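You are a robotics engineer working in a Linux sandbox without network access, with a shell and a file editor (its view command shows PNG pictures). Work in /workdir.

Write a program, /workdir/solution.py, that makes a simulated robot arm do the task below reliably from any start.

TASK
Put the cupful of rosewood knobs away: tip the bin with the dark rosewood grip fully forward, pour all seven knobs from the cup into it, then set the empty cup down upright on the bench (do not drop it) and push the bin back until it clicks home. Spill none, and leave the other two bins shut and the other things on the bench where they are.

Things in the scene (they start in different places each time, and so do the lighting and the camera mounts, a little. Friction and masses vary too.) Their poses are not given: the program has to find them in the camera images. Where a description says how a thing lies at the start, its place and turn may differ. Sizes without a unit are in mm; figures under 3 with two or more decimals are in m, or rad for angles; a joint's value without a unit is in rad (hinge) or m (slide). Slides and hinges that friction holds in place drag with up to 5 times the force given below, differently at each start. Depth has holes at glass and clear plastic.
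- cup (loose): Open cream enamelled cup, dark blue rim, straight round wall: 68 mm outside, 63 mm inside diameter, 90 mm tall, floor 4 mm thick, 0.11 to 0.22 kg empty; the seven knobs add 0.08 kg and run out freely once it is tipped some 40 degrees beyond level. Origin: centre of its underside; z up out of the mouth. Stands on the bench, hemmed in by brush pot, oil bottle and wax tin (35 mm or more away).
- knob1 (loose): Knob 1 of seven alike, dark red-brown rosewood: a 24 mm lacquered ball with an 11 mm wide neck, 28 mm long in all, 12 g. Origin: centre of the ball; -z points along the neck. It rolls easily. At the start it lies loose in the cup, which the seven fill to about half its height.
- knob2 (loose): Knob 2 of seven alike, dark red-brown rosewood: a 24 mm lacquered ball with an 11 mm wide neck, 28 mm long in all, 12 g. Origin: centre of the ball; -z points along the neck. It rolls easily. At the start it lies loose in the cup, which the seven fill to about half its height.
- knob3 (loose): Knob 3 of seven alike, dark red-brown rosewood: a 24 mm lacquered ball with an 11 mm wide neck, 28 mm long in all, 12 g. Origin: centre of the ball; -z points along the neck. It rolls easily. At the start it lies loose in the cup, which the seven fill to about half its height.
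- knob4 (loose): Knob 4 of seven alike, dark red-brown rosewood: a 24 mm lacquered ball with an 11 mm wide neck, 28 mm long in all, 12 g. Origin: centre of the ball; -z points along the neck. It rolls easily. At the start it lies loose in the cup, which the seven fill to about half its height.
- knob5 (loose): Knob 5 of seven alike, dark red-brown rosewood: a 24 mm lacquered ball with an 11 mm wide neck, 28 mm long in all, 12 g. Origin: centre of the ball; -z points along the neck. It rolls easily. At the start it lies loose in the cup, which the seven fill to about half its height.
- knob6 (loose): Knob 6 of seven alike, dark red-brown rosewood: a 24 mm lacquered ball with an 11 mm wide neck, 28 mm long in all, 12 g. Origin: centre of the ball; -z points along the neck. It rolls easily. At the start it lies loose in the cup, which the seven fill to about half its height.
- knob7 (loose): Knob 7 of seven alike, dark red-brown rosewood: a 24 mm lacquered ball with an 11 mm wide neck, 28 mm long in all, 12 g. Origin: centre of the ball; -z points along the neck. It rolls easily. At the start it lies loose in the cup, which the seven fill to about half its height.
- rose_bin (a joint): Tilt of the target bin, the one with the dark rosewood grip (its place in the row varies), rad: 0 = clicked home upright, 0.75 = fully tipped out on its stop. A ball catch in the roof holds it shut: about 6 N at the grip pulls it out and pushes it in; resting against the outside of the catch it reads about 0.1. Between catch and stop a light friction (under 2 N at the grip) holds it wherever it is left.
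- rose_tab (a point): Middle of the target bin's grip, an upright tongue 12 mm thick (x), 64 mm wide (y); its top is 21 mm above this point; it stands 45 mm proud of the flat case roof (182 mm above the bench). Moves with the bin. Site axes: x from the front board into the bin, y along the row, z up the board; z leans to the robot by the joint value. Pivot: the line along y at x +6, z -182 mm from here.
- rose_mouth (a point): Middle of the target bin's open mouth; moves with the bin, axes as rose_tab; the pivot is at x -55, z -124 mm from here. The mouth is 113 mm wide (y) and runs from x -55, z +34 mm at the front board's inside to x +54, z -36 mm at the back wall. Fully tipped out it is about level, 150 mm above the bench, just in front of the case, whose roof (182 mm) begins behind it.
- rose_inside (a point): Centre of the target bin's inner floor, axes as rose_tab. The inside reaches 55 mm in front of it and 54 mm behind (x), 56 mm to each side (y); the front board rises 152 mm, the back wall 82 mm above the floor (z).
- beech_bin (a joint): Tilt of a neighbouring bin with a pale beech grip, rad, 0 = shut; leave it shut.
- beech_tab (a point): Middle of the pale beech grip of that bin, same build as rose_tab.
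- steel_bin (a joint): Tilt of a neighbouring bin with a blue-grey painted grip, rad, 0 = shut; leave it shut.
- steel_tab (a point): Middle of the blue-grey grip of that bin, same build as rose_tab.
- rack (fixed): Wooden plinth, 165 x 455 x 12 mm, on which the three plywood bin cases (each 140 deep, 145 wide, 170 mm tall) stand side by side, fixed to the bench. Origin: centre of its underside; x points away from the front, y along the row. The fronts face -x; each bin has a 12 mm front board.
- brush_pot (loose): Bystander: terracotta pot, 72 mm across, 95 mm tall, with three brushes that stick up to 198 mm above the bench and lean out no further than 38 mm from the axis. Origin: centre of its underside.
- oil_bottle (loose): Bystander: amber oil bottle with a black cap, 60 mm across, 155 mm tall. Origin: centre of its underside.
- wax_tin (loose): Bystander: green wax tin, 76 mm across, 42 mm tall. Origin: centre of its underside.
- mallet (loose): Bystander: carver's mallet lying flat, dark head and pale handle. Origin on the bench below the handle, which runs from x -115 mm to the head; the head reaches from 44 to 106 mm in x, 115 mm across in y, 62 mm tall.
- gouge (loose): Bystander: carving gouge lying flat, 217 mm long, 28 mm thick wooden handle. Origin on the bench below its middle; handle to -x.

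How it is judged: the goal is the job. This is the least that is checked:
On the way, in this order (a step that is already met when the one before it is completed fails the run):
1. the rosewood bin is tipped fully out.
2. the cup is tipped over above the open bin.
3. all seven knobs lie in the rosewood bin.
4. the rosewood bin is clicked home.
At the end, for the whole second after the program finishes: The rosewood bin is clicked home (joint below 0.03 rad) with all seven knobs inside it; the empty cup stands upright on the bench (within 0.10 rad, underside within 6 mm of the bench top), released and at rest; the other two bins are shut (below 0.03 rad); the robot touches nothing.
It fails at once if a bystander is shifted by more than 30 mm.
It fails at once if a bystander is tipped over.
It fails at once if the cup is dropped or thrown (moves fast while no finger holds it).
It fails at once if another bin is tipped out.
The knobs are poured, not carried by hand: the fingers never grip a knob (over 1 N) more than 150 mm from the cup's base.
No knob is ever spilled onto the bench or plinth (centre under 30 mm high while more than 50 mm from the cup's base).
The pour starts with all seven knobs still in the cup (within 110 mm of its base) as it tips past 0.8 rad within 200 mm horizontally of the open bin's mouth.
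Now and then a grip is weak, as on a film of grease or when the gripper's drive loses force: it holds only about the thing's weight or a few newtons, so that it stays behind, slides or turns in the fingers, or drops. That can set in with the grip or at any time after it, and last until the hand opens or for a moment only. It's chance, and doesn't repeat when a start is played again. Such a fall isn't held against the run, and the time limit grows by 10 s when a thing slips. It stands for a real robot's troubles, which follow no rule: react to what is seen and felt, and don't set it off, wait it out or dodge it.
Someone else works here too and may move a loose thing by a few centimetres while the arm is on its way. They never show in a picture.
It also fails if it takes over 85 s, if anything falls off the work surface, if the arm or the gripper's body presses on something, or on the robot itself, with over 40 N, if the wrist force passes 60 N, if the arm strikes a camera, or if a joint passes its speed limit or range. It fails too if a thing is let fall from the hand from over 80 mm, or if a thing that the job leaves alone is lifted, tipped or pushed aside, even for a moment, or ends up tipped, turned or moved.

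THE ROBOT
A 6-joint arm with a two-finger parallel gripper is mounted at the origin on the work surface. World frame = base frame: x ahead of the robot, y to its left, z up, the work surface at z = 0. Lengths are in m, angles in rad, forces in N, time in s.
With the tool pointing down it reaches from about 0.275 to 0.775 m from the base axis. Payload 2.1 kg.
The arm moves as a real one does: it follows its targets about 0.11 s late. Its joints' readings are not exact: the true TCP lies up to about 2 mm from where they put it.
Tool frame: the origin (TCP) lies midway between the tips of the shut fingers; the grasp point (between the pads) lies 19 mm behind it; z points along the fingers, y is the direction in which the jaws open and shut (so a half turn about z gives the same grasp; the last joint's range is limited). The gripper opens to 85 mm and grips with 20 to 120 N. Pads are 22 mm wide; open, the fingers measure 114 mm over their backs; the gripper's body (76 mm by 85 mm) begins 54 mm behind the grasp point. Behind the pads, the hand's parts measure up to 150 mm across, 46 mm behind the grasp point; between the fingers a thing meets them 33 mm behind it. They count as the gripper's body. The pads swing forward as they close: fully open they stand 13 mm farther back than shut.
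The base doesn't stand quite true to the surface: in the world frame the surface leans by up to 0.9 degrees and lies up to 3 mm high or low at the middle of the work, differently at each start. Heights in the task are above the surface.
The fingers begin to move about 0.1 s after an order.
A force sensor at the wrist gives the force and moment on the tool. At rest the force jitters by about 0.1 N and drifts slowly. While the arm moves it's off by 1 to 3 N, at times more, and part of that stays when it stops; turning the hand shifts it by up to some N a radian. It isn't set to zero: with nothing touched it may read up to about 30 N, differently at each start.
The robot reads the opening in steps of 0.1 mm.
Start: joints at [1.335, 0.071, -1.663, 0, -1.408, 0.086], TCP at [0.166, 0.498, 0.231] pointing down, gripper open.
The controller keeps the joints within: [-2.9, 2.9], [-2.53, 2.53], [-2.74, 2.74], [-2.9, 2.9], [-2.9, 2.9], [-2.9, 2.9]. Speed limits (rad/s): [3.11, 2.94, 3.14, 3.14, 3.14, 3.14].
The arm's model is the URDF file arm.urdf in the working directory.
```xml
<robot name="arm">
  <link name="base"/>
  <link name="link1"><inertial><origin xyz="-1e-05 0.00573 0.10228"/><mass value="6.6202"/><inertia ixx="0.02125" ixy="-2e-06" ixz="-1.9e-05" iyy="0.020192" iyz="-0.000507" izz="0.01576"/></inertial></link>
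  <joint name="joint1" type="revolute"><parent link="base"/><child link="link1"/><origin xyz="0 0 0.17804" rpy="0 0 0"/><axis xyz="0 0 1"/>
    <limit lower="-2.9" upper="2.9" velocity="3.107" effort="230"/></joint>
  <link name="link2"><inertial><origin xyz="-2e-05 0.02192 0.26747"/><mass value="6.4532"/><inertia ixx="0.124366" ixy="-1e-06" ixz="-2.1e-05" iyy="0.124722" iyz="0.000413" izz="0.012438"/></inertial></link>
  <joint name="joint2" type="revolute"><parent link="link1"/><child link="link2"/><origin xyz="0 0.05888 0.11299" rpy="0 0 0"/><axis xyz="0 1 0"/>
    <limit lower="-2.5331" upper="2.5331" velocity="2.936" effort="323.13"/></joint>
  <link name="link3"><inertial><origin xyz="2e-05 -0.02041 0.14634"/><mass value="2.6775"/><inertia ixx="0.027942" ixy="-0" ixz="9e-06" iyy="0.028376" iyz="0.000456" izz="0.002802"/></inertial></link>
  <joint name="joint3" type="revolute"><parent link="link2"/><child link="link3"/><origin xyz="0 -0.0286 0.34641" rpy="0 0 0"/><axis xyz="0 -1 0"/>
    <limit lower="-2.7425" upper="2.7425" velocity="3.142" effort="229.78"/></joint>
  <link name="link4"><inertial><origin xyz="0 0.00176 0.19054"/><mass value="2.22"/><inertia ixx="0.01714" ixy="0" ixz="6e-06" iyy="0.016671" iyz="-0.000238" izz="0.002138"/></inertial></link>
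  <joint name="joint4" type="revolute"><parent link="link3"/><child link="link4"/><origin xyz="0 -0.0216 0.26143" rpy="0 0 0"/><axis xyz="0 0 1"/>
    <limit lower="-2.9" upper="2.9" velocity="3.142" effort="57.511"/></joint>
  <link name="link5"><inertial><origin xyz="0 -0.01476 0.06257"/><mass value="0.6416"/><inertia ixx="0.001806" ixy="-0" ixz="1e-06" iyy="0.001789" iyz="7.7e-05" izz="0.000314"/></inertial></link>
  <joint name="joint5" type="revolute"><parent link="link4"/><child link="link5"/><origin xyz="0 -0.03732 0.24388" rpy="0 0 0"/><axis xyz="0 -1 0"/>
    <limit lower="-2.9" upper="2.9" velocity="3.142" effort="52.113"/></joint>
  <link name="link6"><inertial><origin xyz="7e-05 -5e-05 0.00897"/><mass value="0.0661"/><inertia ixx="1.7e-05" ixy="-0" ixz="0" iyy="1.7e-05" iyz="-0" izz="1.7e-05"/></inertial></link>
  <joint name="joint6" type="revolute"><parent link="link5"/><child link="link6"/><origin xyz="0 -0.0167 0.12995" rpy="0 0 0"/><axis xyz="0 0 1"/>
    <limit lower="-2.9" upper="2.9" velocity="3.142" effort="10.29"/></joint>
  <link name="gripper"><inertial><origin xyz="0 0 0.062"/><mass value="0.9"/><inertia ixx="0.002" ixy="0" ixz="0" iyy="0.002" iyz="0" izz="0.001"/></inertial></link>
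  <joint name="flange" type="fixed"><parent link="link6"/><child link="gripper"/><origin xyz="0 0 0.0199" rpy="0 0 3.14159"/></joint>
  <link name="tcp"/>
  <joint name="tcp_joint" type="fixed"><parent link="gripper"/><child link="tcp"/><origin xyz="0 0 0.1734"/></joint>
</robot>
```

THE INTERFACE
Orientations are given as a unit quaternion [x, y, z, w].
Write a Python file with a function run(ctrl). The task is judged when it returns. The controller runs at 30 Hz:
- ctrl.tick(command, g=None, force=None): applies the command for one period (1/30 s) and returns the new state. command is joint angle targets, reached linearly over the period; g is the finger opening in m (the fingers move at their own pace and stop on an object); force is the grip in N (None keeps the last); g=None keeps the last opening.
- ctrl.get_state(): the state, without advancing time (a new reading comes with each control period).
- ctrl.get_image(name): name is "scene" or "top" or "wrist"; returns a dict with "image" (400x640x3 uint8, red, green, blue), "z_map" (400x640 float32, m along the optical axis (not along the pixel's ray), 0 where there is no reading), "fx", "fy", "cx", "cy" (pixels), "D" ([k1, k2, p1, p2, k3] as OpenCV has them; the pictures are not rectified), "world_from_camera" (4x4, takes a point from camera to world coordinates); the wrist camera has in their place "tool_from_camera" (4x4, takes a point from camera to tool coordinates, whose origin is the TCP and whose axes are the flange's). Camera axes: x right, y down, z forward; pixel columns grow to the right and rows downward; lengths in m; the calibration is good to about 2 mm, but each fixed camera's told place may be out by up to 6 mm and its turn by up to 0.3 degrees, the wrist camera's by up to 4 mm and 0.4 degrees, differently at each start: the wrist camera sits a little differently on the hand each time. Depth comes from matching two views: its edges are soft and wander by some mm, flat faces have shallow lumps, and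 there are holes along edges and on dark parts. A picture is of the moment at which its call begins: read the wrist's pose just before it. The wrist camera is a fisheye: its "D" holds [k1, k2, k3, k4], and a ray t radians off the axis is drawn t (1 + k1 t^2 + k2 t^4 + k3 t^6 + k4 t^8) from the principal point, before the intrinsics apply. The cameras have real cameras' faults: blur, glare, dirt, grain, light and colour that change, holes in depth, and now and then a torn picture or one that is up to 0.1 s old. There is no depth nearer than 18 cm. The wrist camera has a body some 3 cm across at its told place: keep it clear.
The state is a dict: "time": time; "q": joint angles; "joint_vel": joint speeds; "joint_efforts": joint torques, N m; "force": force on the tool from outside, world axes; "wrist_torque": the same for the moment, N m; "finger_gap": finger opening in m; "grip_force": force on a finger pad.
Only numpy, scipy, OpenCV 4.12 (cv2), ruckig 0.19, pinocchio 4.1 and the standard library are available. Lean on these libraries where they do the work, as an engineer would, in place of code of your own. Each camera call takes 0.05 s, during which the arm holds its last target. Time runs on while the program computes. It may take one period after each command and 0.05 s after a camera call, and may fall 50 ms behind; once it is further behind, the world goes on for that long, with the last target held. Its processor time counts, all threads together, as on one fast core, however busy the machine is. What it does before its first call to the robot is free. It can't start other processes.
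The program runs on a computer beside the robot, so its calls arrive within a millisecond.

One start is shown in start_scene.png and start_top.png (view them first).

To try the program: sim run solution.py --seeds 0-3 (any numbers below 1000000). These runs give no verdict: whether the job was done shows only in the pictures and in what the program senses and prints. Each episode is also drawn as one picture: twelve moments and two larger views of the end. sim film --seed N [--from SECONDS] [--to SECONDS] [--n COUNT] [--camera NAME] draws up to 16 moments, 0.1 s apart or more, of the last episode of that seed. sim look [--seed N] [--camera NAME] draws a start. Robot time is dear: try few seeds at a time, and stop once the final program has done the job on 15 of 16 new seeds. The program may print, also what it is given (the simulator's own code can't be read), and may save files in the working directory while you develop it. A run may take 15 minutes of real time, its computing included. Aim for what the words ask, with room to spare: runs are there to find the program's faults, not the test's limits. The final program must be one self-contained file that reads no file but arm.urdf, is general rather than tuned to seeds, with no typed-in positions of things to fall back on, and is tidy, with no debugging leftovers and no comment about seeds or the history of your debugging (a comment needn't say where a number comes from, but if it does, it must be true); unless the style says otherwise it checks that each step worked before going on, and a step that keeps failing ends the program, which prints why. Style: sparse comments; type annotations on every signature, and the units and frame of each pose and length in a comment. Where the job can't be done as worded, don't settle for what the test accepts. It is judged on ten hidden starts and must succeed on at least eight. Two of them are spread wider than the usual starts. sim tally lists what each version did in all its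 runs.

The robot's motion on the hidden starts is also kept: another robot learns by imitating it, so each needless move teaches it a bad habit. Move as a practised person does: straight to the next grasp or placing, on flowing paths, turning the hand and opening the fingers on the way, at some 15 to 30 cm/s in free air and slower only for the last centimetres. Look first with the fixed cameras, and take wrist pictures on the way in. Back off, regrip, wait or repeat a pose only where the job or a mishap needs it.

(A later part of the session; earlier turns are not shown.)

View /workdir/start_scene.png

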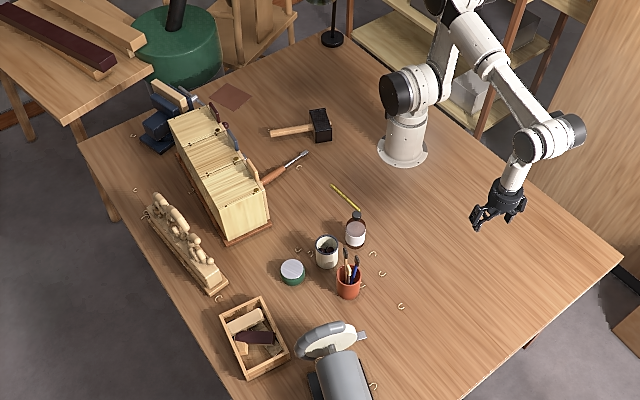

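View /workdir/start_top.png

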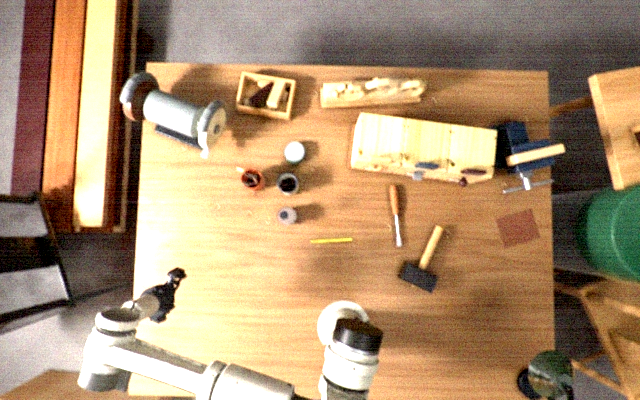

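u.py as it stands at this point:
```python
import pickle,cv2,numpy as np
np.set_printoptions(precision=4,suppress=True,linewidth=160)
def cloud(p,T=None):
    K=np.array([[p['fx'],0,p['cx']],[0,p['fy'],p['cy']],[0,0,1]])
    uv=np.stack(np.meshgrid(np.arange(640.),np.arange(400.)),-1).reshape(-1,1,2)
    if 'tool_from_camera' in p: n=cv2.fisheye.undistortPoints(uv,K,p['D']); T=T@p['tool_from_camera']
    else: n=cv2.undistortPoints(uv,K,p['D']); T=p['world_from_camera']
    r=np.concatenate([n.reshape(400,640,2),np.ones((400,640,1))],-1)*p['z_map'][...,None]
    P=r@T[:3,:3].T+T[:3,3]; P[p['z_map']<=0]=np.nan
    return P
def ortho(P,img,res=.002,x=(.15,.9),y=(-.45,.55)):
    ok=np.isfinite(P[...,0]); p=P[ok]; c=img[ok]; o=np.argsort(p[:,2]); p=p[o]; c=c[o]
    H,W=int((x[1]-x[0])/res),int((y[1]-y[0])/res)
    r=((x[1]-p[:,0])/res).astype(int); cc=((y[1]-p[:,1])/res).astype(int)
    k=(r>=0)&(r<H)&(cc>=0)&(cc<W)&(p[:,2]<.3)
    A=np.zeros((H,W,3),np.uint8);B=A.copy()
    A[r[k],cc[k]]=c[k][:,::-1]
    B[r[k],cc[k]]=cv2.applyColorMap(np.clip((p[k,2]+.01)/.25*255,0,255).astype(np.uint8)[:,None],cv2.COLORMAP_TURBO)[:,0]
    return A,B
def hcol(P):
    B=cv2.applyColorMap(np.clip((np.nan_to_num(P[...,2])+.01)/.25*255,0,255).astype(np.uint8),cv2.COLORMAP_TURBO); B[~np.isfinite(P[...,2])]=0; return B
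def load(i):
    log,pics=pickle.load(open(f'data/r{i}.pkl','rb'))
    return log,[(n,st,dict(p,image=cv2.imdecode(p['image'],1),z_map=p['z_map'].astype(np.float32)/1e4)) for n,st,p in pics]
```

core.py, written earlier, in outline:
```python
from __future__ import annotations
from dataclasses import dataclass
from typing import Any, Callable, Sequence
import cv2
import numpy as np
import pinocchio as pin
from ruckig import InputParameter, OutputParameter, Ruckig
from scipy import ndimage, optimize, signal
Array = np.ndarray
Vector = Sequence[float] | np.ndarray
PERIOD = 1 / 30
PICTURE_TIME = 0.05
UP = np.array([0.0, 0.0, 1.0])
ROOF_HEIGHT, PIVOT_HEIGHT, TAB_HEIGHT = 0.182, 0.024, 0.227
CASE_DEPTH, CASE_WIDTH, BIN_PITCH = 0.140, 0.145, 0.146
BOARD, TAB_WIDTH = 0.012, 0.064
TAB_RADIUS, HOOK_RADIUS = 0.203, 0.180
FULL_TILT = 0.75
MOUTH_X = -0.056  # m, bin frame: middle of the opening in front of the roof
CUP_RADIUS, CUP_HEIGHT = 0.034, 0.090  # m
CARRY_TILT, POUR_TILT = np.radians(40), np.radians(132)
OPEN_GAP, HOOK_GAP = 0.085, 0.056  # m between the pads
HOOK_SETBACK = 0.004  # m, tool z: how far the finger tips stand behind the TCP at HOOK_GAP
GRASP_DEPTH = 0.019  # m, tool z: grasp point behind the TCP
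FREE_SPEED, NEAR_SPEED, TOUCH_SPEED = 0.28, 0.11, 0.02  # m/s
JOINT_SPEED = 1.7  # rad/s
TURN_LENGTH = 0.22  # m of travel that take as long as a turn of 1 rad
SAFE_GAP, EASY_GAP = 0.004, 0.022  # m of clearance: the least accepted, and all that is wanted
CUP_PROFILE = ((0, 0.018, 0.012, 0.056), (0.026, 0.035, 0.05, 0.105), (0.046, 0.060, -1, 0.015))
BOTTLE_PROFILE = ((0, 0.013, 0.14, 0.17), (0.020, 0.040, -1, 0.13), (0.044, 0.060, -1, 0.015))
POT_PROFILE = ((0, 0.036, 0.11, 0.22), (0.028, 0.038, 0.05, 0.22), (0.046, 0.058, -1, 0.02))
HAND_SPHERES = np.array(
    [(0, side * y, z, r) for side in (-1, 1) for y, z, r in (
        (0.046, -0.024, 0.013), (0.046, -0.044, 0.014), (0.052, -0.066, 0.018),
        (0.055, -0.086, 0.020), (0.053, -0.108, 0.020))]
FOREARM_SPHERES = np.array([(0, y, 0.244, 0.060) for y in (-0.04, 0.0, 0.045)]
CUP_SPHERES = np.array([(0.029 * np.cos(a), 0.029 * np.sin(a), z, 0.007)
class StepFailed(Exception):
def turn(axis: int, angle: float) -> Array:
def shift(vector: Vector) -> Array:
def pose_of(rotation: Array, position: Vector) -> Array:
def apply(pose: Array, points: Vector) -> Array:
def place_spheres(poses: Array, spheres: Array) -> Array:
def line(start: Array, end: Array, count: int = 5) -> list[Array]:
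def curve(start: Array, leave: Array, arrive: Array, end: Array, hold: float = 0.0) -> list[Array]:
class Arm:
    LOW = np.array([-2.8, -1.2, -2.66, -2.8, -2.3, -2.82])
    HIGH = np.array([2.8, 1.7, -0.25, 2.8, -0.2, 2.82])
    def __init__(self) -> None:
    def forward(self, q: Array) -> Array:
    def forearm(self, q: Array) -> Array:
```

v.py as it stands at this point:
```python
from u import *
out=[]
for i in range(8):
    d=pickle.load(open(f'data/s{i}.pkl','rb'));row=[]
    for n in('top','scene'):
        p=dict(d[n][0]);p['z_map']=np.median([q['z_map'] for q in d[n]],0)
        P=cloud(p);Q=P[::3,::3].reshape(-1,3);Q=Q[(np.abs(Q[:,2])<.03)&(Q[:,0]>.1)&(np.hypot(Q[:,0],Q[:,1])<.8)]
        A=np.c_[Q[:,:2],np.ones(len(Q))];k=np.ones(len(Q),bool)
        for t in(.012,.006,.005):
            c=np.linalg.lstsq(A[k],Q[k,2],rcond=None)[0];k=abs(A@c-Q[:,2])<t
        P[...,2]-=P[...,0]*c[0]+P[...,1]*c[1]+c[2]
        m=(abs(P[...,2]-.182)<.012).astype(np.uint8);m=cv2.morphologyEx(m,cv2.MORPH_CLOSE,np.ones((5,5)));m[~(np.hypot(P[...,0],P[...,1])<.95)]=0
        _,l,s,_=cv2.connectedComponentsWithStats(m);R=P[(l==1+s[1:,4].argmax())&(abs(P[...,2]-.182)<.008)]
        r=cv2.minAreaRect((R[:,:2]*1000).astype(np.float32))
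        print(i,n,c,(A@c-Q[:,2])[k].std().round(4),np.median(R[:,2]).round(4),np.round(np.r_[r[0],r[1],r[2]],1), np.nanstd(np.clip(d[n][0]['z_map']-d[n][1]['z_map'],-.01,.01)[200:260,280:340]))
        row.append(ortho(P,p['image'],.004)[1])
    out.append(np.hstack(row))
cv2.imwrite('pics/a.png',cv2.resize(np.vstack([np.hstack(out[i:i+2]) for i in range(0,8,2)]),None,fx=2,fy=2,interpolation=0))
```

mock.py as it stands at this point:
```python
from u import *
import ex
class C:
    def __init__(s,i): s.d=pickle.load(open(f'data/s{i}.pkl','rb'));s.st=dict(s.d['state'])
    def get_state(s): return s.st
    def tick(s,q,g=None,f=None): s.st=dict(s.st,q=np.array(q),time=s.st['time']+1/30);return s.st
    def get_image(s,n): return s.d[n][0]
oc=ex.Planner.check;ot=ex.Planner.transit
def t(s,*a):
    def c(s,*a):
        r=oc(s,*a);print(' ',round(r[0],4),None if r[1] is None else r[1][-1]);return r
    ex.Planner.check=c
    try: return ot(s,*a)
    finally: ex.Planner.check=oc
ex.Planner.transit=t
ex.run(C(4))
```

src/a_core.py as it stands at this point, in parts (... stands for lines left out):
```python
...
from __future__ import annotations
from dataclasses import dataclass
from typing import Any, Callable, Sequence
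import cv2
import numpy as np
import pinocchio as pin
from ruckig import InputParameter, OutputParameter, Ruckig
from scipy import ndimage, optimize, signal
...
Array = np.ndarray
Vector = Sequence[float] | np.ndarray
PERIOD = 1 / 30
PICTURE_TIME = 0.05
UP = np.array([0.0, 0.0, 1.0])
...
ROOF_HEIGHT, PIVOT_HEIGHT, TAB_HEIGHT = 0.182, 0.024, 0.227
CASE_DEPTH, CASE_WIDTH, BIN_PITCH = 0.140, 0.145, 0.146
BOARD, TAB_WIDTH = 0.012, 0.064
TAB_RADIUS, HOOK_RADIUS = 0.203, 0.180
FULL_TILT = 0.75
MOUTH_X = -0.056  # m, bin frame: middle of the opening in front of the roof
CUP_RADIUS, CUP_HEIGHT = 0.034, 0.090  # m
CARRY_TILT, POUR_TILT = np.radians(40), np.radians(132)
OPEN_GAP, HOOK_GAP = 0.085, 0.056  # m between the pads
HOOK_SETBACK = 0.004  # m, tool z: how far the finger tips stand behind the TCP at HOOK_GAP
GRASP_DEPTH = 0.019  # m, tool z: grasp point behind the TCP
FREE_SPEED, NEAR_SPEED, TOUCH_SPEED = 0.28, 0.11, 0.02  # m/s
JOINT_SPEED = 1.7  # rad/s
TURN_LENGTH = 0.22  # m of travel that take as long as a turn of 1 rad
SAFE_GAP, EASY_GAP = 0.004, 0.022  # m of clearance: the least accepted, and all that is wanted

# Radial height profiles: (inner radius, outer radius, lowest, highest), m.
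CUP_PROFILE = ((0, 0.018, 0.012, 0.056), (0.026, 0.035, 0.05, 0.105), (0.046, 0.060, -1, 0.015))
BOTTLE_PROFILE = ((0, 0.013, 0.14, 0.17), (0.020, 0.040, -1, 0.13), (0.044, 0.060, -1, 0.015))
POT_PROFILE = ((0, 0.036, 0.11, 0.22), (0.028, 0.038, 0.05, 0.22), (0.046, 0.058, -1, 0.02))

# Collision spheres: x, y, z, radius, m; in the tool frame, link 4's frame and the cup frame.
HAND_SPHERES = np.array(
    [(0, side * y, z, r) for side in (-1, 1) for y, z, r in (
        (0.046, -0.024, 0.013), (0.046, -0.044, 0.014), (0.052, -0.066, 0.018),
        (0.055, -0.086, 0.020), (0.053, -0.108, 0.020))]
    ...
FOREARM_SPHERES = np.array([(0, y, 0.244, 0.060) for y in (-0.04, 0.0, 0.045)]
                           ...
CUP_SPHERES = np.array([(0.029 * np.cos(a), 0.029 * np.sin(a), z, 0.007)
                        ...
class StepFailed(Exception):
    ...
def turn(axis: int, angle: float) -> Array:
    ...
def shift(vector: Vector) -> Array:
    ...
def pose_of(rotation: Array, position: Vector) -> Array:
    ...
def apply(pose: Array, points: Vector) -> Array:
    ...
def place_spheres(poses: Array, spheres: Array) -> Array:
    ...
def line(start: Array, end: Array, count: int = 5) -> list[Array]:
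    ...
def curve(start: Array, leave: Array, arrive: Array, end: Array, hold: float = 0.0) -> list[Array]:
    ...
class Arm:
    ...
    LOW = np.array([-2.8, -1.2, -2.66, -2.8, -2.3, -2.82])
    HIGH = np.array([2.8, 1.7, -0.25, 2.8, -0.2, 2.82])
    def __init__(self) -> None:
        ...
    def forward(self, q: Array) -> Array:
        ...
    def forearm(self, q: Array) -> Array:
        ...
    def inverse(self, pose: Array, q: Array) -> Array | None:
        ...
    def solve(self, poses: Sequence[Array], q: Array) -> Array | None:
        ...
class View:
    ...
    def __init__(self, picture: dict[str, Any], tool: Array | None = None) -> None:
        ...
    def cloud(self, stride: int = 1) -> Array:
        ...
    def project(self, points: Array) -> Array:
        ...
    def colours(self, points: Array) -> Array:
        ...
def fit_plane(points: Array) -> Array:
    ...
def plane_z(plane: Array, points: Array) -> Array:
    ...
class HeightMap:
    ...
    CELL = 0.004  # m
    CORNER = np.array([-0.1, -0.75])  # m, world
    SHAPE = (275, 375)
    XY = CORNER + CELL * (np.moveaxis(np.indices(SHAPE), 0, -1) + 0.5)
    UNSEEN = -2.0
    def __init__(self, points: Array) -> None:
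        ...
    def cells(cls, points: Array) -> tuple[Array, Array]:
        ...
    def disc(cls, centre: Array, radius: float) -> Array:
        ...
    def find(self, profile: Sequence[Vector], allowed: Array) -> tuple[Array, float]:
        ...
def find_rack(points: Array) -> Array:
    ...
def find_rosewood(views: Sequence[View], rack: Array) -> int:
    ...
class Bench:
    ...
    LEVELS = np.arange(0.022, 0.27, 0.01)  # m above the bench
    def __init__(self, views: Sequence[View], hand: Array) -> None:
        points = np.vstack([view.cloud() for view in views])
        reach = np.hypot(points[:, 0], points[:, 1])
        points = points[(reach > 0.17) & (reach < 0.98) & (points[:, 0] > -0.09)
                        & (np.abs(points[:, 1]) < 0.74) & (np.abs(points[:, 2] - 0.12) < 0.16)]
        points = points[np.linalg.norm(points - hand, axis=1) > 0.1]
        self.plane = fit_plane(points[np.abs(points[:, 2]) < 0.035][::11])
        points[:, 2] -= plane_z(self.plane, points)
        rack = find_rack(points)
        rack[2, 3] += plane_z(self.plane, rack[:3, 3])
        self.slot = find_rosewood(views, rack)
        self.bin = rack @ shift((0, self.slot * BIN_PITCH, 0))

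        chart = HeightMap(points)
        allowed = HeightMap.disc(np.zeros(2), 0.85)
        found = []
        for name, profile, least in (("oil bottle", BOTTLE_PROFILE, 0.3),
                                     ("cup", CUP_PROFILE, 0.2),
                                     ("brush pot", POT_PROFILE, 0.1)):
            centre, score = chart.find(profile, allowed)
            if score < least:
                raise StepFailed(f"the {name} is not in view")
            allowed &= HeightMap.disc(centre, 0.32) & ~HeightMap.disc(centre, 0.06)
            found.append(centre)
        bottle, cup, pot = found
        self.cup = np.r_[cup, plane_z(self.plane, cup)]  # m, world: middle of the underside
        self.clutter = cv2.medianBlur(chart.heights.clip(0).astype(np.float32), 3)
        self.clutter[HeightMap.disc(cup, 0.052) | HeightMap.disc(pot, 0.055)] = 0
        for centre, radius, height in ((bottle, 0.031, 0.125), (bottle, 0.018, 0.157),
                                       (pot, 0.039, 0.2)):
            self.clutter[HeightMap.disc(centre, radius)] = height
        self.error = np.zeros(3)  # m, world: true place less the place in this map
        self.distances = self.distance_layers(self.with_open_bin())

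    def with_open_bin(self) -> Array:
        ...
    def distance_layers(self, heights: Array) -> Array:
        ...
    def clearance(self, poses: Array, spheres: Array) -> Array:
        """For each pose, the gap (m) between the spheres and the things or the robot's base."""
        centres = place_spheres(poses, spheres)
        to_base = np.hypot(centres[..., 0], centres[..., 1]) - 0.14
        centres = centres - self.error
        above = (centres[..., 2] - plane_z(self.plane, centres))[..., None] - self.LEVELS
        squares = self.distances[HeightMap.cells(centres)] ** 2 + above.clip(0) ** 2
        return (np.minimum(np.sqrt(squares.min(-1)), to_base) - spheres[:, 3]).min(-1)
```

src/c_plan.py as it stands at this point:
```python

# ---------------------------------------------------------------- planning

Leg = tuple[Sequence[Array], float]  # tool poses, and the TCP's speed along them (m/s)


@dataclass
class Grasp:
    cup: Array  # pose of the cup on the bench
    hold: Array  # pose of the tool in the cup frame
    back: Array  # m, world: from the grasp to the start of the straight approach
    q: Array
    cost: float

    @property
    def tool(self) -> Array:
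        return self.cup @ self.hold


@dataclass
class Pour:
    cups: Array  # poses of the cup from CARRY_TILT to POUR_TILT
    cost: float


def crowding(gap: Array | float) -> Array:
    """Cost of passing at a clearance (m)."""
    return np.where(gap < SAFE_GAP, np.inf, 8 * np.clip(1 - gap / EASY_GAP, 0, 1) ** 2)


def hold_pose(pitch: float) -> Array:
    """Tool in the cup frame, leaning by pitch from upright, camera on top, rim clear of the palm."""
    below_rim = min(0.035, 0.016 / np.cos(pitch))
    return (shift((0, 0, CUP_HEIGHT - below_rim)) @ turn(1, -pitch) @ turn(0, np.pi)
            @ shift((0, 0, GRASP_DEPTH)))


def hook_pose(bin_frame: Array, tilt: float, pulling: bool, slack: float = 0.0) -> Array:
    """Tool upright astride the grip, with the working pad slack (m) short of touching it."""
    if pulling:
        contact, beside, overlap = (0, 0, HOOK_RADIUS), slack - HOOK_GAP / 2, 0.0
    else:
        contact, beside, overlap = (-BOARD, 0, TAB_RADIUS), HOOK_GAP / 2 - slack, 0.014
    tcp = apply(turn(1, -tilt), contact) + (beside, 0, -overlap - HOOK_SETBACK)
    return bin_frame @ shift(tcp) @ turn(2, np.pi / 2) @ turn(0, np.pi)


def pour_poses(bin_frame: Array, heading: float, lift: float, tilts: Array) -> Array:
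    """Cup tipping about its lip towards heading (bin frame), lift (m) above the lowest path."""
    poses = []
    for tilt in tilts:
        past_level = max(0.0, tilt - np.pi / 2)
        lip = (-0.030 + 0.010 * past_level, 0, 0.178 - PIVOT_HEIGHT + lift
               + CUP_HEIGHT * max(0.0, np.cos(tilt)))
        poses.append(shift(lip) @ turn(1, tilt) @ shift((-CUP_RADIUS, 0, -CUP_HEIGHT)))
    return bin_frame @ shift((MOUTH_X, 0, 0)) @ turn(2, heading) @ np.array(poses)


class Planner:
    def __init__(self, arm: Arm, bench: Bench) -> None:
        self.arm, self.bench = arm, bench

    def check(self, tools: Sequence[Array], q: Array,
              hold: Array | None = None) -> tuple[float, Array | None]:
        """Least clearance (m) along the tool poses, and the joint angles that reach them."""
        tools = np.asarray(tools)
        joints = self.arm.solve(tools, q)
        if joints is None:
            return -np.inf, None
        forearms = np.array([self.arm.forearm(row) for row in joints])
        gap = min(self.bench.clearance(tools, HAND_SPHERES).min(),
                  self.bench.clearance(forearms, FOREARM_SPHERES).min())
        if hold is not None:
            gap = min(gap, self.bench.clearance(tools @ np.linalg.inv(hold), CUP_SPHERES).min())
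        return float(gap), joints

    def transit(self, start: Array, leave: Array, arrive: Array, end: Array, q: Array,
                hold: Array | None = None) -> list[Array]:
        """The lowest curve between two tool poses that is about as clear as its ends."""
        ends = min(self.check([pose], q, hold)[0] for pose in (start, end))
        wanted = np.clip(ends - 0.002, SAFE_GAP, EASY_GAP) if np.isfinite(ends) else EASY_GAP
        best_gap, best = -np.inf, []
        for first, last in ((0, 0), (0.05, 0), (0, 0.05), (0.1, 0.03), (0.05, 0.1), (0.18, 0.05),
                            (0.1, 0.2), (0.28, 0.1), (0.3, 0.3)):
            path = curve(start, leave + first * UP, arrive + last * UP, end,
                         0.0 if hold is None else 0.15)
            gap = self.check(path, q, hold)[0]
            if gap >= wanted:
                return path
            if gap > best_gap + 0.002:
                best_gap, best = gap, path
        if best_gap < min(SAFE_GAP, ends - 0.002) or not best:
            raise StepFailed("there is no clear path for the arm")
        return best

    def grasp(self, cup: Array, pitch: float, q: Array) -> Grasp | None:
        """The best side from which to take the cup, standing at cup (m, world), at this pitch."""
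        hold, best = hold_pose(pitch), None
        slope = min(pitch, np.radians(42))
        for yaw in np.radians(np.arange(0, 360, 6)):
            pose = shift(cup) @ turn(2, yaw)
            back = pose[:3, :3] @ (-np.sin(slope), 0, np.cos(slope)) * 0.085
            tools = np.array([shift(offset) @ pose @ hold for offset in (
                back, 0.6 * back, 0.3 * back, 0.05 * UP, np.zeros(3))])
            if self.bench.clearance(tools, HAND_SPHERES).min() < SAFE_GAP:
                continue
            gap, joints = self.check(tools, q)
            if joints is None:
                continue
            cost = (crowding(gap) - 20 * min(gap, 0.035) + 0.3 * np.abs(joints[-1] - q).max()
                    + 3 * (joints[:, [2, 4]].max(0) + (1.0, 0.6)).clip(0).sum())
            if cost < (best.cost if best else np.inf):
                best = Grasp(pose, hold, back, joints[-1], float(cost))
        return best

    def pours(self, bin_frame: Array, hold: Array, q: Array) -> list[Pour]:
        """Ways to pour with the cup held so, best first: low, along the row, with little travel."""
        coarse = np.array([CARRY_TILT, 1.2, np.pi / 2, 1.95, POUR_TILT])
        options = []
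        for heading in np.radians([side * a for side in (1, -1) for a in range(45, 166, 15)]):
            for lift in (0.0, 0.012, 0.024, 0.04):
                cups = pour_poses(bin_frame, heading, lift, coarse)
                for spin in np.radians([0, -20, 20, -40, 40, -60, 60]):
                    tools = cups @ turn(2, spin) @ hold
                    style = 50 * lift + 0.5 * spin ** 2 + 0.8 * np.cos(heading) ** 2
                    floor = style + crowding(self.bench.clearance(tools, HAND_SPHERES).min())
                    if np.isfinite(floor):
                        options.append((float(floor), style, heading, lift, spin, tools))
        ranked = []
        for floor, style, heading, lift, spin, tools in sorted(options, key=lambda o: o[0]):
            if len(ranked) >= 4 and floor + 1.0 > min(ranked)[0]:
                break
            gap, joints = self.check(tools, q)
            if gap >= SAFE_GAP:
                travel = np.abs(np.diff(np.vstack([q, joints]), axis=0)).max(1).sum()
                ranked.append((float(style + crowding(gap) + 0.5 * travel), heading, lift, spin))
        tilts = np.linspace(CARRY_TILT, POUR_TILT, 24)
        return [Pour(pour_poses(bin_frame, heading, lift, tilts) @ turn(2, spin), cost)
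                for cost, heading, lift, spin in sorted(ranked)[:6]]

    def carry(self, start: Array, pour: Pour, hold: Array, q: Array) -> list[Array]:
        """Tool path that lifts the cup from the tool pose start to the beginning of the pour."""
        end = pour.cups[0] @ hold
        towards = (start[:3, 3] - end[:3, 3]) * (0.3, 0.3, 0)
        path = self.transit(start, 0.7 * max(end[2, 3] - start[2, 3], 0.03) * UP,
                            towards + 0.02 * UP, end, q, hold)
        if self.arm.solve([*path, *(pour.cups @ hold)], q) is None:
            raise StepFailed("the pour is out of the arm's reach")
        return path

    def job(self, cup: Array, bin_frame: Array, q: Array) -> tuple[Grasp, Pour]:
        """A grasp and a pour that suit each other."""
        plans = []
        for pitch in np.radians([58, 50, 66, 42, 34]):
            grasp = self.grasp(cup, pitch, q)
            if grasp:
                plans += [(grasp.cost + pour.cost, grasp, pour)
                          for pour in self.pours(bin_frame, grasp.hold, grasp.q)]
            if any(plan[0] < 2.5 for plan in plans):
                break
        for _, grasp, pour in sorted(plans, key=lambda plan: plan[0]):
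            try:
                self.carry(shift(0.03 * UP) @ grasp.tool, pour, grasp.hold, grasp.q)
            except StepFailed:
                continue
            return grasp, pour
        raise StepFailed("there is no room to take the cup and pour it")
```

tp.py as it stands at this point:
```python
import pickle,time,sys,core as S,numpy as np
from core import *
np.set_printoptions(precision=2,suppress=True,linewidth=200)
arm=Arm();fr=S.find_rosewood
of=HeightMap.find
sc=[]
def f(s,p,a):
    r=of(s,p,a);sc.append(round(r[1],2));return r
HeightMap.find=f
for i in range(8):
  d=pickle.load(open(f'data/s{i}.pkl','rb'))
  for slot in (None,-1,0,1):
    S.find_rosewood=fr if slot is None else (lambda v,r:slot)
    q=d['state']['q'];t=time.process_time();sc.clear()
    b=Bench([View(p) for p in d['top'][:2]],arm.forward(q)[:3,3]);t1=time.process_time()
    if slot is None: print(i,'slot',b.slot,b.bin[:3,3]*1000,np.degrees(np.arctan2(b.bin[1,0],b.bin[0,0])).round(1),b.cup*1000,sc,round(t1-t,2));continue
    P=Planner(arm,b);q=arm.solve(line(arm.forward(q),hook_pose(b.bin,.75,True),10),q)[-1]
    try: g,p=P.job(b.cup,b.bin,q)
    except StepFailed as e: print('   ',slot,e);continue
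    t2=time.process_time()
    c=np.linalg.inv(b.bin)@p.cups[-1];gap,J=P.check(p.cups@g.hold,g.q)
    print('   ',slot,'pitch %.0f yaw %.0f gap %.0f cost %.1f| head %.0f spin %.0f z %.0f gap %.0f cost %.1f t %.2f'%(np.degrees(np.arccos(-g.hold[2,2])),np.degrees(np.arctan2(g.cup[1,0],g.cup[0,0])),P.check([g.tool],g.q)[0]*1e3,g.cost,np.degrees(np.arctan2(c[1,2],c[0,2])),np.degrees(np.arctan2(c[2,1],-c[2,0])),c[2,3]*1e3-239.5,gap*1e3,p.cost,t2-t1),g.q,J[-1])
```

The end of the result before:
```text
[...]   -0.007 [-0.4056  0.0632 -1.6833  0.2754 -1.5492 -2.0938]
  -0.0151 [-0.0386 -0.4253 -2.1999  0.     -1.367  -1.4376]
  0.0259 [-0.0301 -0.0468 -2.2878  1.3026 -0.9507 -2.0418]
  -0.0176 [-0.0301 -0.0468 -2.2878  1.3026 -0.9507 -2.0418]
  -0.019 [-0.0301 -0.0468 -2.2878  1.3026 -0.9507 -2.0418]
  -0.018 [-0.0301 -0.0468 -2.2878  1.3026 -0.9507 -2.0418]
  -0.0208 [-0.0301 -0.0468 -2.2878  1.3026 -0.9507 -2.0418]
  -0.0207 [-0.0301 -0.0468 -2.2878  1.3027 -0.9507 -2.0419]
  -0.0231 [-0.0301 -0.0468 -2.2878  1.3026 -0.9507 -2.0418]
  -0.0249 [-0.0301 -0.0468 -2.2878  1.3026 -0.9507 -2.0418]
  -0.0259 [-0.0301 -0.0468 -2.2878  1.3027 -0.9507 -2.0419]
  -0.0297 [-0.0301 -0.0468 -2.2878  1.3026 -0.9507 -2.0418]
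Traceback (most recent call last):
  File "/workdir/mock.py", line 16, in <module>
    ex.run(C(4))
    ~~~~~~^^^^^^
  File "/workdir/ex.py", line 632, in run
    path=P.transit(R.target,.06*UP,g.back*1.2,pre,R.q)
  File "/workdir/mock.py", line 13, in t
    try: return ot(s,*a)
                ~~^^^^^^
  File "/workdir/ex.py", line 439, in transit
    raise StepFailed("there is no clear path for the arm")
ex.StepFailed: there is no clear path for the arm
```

```bash
cd /workdir; cat > v.py <<'E'
from u import *
from core import *
o=[]
for i in (4,1):
    d=pickle.load(open(f'data/s{i}.pkl','rb'))
    b=Bench([View(p) for p in d['top'][:2]],np.array([.166,.498,.231]))
    o.append(np.hstack([cv2.applyColorMap((x[::-1,::-1]/.28*255).clip(0,255).astype(np.uint8),cv2.COLORMAP_TURBO) for x in (b.with_open_bin(),b.distances[...,18])]))
cv2.imwrite('pics/a.png',cv2.resize(np.vstack(o),None,fx=2,fy=2,interpolation=0))
E
python3 v.py
```

View /workdir/pics/a.png

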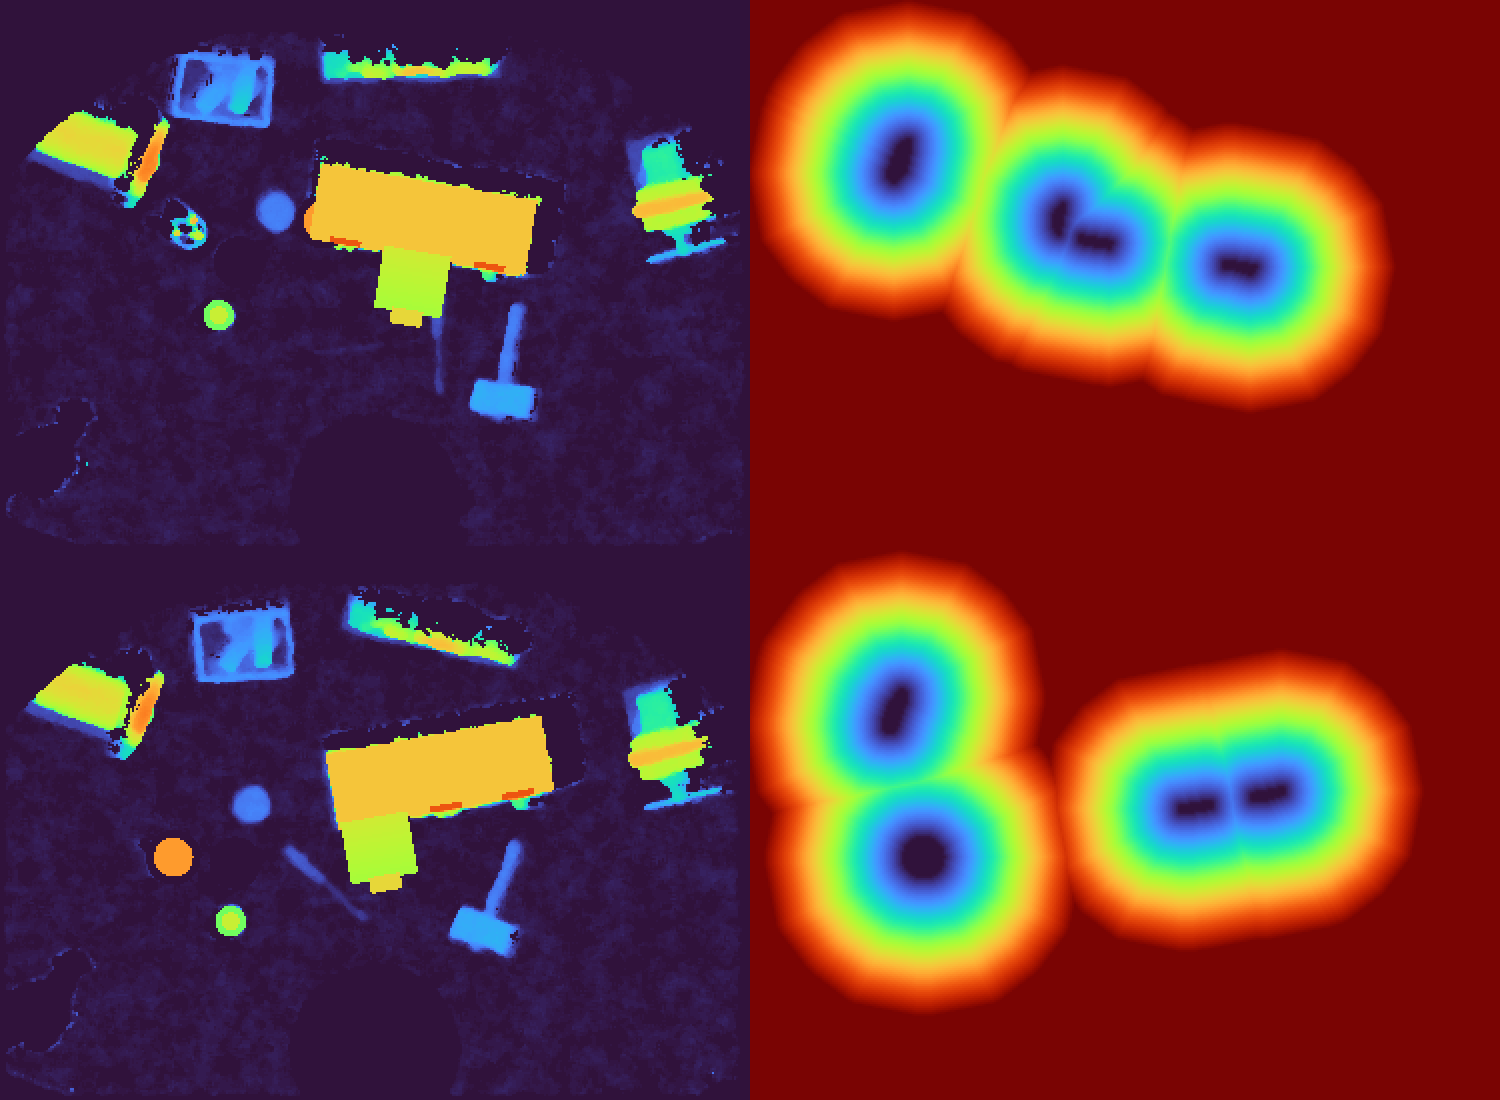

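```bash
cd /workdir; python3 - <<'E'
s=open('src/a_core.py').read()
s=s.replace("POT_PROFILE = ((0, 0.036, 0.11, 0.22), (0.028, 0.038, 0.05, 0.22), (0.046, 0.058, -1, 0.02))","POT_PROFILE = ((0, 0.028, 0.03, 0.22), (0.028, 0.038, 0.06, 0.11), (0.046, 0.058, -1, 0.02))")
s=s.replace("allowed = HeightMap.disc(np.zeros(2), 0.85)\n","""off_rack = np.abs((HeightMap.XY - rack[:2, 3]) @ rack[:2, :2] - (CASE_DEPTH / 2, 0))
        allowed = HeightMap.disc(np.zeros(2), 0.9) & (off_rack > (0.11, 0.25)).any(-1)
""")
s=s.replace("to_base = np.hypot(centres[..., 0], centres[..., 1]) - 0.14","""to_base = np.sqrt(centres[..., 0] ** 2 + centres[..., 1] ** 2
                          + (centres[..., 2] - 0.3).clip(0) ** 2) - 0.135""")
open('src/a_core.py','w').write(s)
s=open('src/c_plan.py').read()
s=s.replace("""                for spin in""","""                cup_gap = self.bench.clearance(cups, CUP_SPHERES).min() + 0.006
                for spin in""")
s=s.replace("""floor = style + crowding(self.bench.clearance(tools, HAND_SPHERES).min())
""","""floor = style + crowding(
                        min(cup_gap, self.bench.clearance(tools, HAND_SPHERES).min()))
""")
s=s.replace("(float(style + crowding(gap) + 0.5 * travel), heading, lift, spin))","(max(floor, style + float(crowding(gap))) + 0.5 * travel,\n                               heading, lift, spin))")
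open('src/c_plan.py','w').write(s)
E
sed -i 's/sc.append(round(r\[1\],2))/sc.append((r[0],round(r[1],2)))/' tp.py
cat src/a_core.py src/c_plan.py > core.py; export OPENBLAS_NUM_THREADS=1; python3 tp.py; cat core.py src/d_motion.py src/explore.py > ex.py; python3 mock.py
```

```text
0 slot 0 [642.74 -47.55  26.92] -10.8 [437.54 310.1    6.55] [(array([0.33, 0.33]), 0.95), (array([0.44, 0.31]), 0.66), (array([0.47, 0.42]), 0.42)] 0.18
    -1 pitch 58 yaw 108 gap 26 cost -0.2| head 90 spin -20 z -0 gap 30 cost 1.3 t 0.05 [ 0.16  0.51 -1.77  1.05 -1.32 -2.26] [ 0.18  0.39 -1.95 -1.35 -1.45 -0.54]
    0 pitch 58 yaw 114 gap 24 cost -0.2| head 75 spin -20 z 12 gap 18 cost 2.2 t 0.05 [ 0.17  0.57 -1.69  0.99 -1.39 -2.28] [ 0.39  0.69 -1.48 -1.05 -1.85 -0.56]
    1 pitch 66 yaw 84 gap 21 cost 0.1| head 75 spin 0 z -0 gap 20 cost 1.3 t 0.16 [ 0.08  0.39 -2.07  1.43 -1.14 -2.39] [ 0.47  1.06 -0.8  -0.75 -2.19 -0.8 ]
1 slot 1 [465.88   2.55  19.45] 10.3 [374.24 280.07  -1.2 ] [(array([0.26, 0.29]), 0.95), (array([0.37, 0.28]), 0.51), (array([0.39, 0.4 ]), 0.38)] 0.16
    -1 pitch 58 yaw 150 gap 18 cost 0.1| head 105 spin 0 z 12 gap 21 cost 2.3 t 0.06 [ 0.3   0.73 -1.48  0.68 -1.72 -2.5 ] [-0.21 -0.13 -2.48 -1.85 -0.92 -0.79]
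    0 pitch 58 yaw 150 gap 18 cost 0.2| head 75 spin -20 z 12 gap 19 cost 2.3 t 0.06 [ 0.3   0.73 -1.48  0.68 -1.72 -2.5 ] [ 0.31  0.01 -2.38 -1.34 -1.46 -0.49]
    1 pitch 58 yaw 150 gap 18 cost 0.2| head 75 spin 0 z -0 gap 19 cost 1.4 t 0.06 [ 0.3   0.73 -1.48  0.68 -1.72 -2.5 ] [ 0.59  0.32 -2.01 -0.88 -1.82 -0.62]
2 slot 1 [599.4  104.84  23.83] -9.5 [528.02 326.62   3.5 ] [(array([0.41, 0.3 ]), 0.95), (array([0.53, 0.33]), 0.68), (array([0.51, 0.45]), 0.42)] 0.16
    -1 pitch 50 yaw 150 gap 38 cost 0.9| head 90 spin -20 z -0 gap 19 cost 1.6 t 0.11 [ 0.33  1.03 -0.9   0.64 -1.82 -2.33] [ 0.23  0.36 -2.12 -1.4  -1.57 -0.4 ]
    0 pitch 42 yaw 138 gap 34 cost -0.1| head 135 spin 20 z 40 gap 23 cost 4.1 t 0.22 [ 0.32  0.82 -1.16  0.62 -1.58 -2.22] [ 0.51  0.37 -2.11 -1.49 -1.67 -0.92]
    1 pitch 42 yaw 138 gap 34 cost -0.1| head 135 spin 0 z 40 gap 14 cost 4.5 t 0.23 [ 0.32  0.82 -1.16  0.62 -1.58 -2.22] [ 0.74  0.43 -2.01 -1.48 -1.65 -0.7 ]
3 slot -1 [ 512.3  -320.5    27.08] 1.7 [470.06 176.77   2.77] [(array([0.35, 0.19]), 0.99), (array([0.47, 0.18]), 0.54), (array([0.5 , 0.29]), 0.31)] 0.16
    -1 pitch 50 yaw 162 gap 22 cost -0.1| head 90 spin -20 z -0 gap 19 cost 1.8 t 0.11 [ 0.21  0.86 -1.2   0.41 -1.86 -2.66] [-0.21  0.1  -2.42 -1.94 -1.19 -0.32]
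    0 pitch 50 yaw 162 gap 22 cost 0.0| head 90 spin -20 z -0 gap 19 cost 1.9 t 0.10 [ 0.21  0.86 -1.2   0.41 -1.86 -2.66] [ 0.23  0.11 -2.41 -1.56 -1.45 -0.36]
    1 pitch 50 yaw 162 gap 22 cost 0.1| head 90 spin 0 z 40 gap 33 cost 3.2 t 0.21 [ 0.21  0.86 -1.2   0.41 -1.86 -2.66] [ 0.55  0.32 -2.02 -1.09 -1.84 -0.71]
4 slot 0 [497.63 -85.39  22.89] -9.7 [474.92 270.61  -1.84] [(array([0.37, 0.31]), 0.93), (array([0.47, 0.27]), 0.68), (array([0.54, 0.37]), 0.43)] 0.16
    -1 pitch 58 yaw 66 gap 20 cost 0.1| head 90 spin -20 z -0 gap 26 cost 1.5 t 0.05 [ 0.08  0.21 -2.2   1.5  -0.84 -2.23] [ 0.14  0.01 -2.41 -1.41 -1.39 -0.47]
    0 pitch 58 yaw 66 gap 20 cost 0.1| head 75 spin -20 z 12 gap 17 cost 2.5 t 0.23 [ 0.08  0.21 -2.2   1.5  -0.84 -2.23] [ 0.44  0.32 -2.   -1.   -1.79 -0.42]
    1 pitch 58 yaw 156 gap 16 cost 1.3| head 75 spin -20 z -0 gap 18 cost 2.1 t 0.26 [ 0.28  1.01 -1.04  0.62 -1.92 -2.49] [ 0.65  0.56 -1.7  -0.84 -1.96 -0.37]
5 slot -1 [ 575.3  -152.18   18.72] -5.1 [486.27 339.    -0.7 ] [(array([0.38, 0.3 ]), 0.95), (array([0.49, 0.34]), 0.67), (array([0.45, 0.45]), 0.45)] 0.16
    -1 pitch 42 yaw 150 gap 32 cost -0.1| head 90 spin -20 z 24 gap 17 cost 2.9 t 0.20 [ 0.4   0.82 -1.17  0.56 -1.64 -2.33] [ 0.27  0.45 -2.05 -1.48 -1.67 -0.37]
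    0 pitch 42 yaw 150 gap 32 cost -0.1| head 135 spin 0 z 40 gap 16 cost 4.2 t 0.22 [ 0.4   0.82 -1.17  0.56 -1.64 -2.33] [ 0.52  0.21 -2.31 -1.71 -1.47 -0.62]
    1 pitch 58 yaw 168 gap 24 cost 2.1| head 75 spin 0 z 12 gap 22 cost 1.9 t 0.22 [ 0.41  1.21 -0.7   0.6  -2.07 -2.46] [ 0.6   0.93 -1.08 -0.77 -2.2  -0.71]
6 slot -1 [ 504.24 -286.34   22.61] -2.4 [531.77 295.94  -2.39] [(array([0.43, 0.33]), 0.93), (array([0.53, 0.3 ]), 0.63), (array([0.57, 0.4 ]), 0.36)] 0.15
    -1 pitch 58 yaw 132 gap 18 cost 0.3| head 90 spin -20 z -0 gap 28 cost 1.6 t 0.06 [ 0.19  0.96 -1.1   0.82 -1.71 -2.27] [-0.1  -0.01 -2.43 -1.68 -1.16 -0.48]
    0 pitch 50 yaw 120 gap 32 cost -0.3| head 90 spin -20 z -0 gap 18 cost 2.7 t 0.11 [ 0.19  0.75 -1.34  0.81 -1.47 -2.18] [ 0.34  0.21 -2.31 -1.41 -1.55 -0.36]
    1 pitch 58 yaw 132 gap 18 cost 0.4| head 75 spin 0 z -0 gap 23 cost 1.2 t 0.06 [ 0.19  0.96 -1.1   0.82 -1.71 -2.27] [ 0.5   0.55 -1.69 -0.8  -1.96 -0.63]
7 slot 0 [ 553.82 -129.8    23.31] -6.3 [471.72 219.54   2.31] [(array([0.36, 0.22]), 0.98), (array([0.47, 0.22]), 0.67), (array([0.48, 0.33]), 0.3)] 0.15
    -1 pitch 50 yaw 90 gap 19 cost 0.1| head 90 spin -20 z -0 gap 19 cost 1.6 t 0.10 [ 0.01  0.32 -1.94  1.   -1.14 -2.13] [-0.    0.26 -2.24 -1.64 -1.39 -0.38]
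    0 pitch 50 yaw 90 gap 19 cost 0.1| head 90 spin 0 z 40 gap 19 cost 3.4 t 0.20 [ 0.01  0.32 -1.94  1.   -1.14 -2.13] [ 0.31  0.43 -1.88 -1.18 -1.78 -0.76]
    1 pitch 58 yaw 162 gap 13 cost 2.1| head 75 spin 20 z 24 gap 20 cost 2.4 t 0.22 [ 0.25  1.   -1.04  0.51 -1.98 -2.6 ] [ 0.37  0.86 -1.19 -0.69 -2.27 -0.89]
  0.2203 [ 1.3355  0.0706 -1.6633  0.0001 -1.4077  0.0865]
  0.0794 [-0.0768 -0.0181 -1.7184 -0.     -1.4414 -1.4758]
  0.0794 [-0.0768 -0.0181 -1.7184 -0.     -1.4414 -1.4758]
at tab 3.0
True
open 6.77
  0.0192 [ 0.0928  0.1194 -2.2079  1.4359 -0.8424 -2.1261]
  0.0374 [-0.4237 -0.4705 -2.1372  0.2927 -1.1819 -1.3992]
  0.0145 [-0.4237 -0.4705 -2.1371  0.2927 -1.1819 -1.3992]
  0.017 [-0.4237 -0.4705 -2.1371  0.2927 -1.1819 -1.3992]
  0.0162 [-0.4237 -0.4705 -2.1371  0.2927 -1.1819 -1.3992]
  0.0199 [-0.4237 -0.4705 -2.1371  0.2927 -1.1819 -1.3992]
  0.0224 [-0.0386 -0.4253 -2.1999  0.     -1.367  -1.4376]
  0.0259 [-0.0301 -0.0468 -2.2878  1.3026 -0.9507 -2.0418]
  0.0244 [-0.0301 -0.0468 -2.2878  1.3026 -0.9507 -2.0418]
at cup 10.07
0.08539999999999999 0.0
  0.0192 [ 0.0928  0.1194 -2.2079  1.4359 -0.8424 -2.1261]
  0.0374 [-0.4237 -0.4705 -2.1372  0.2927 -1.1819 -1.3992]
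  0.0145 [-0.4237 -0.4705 -2.1371  0.2927 -1.1819 -1.3992]
  0.017 [-0.4237 -0.4705 -2.1371  0.2927 -1.1819 -1.3992]
  0.0162 [-0.4237 -0.4705 -2.1371  0.2927 -1.1819 -1.3992]
  0.0199 [-0.4237 -0.4705 -2.1371  0.2927 -1.1819 -1.3992]
poured 14.67
down 18.67
  0.0259 [-0.0301 -0.0468 -2.2878  1.3026 -0.9507 -2.0418]
  0.0301 [-0.046  -0.3563 -2.1408  0.     -1.3571 -1.445 ]
  0.0252 [-0.046  -0.3563 -2.1408  0.     -1.3571 -1.445 ]
at tab 21.97
True
shut 25.8
```

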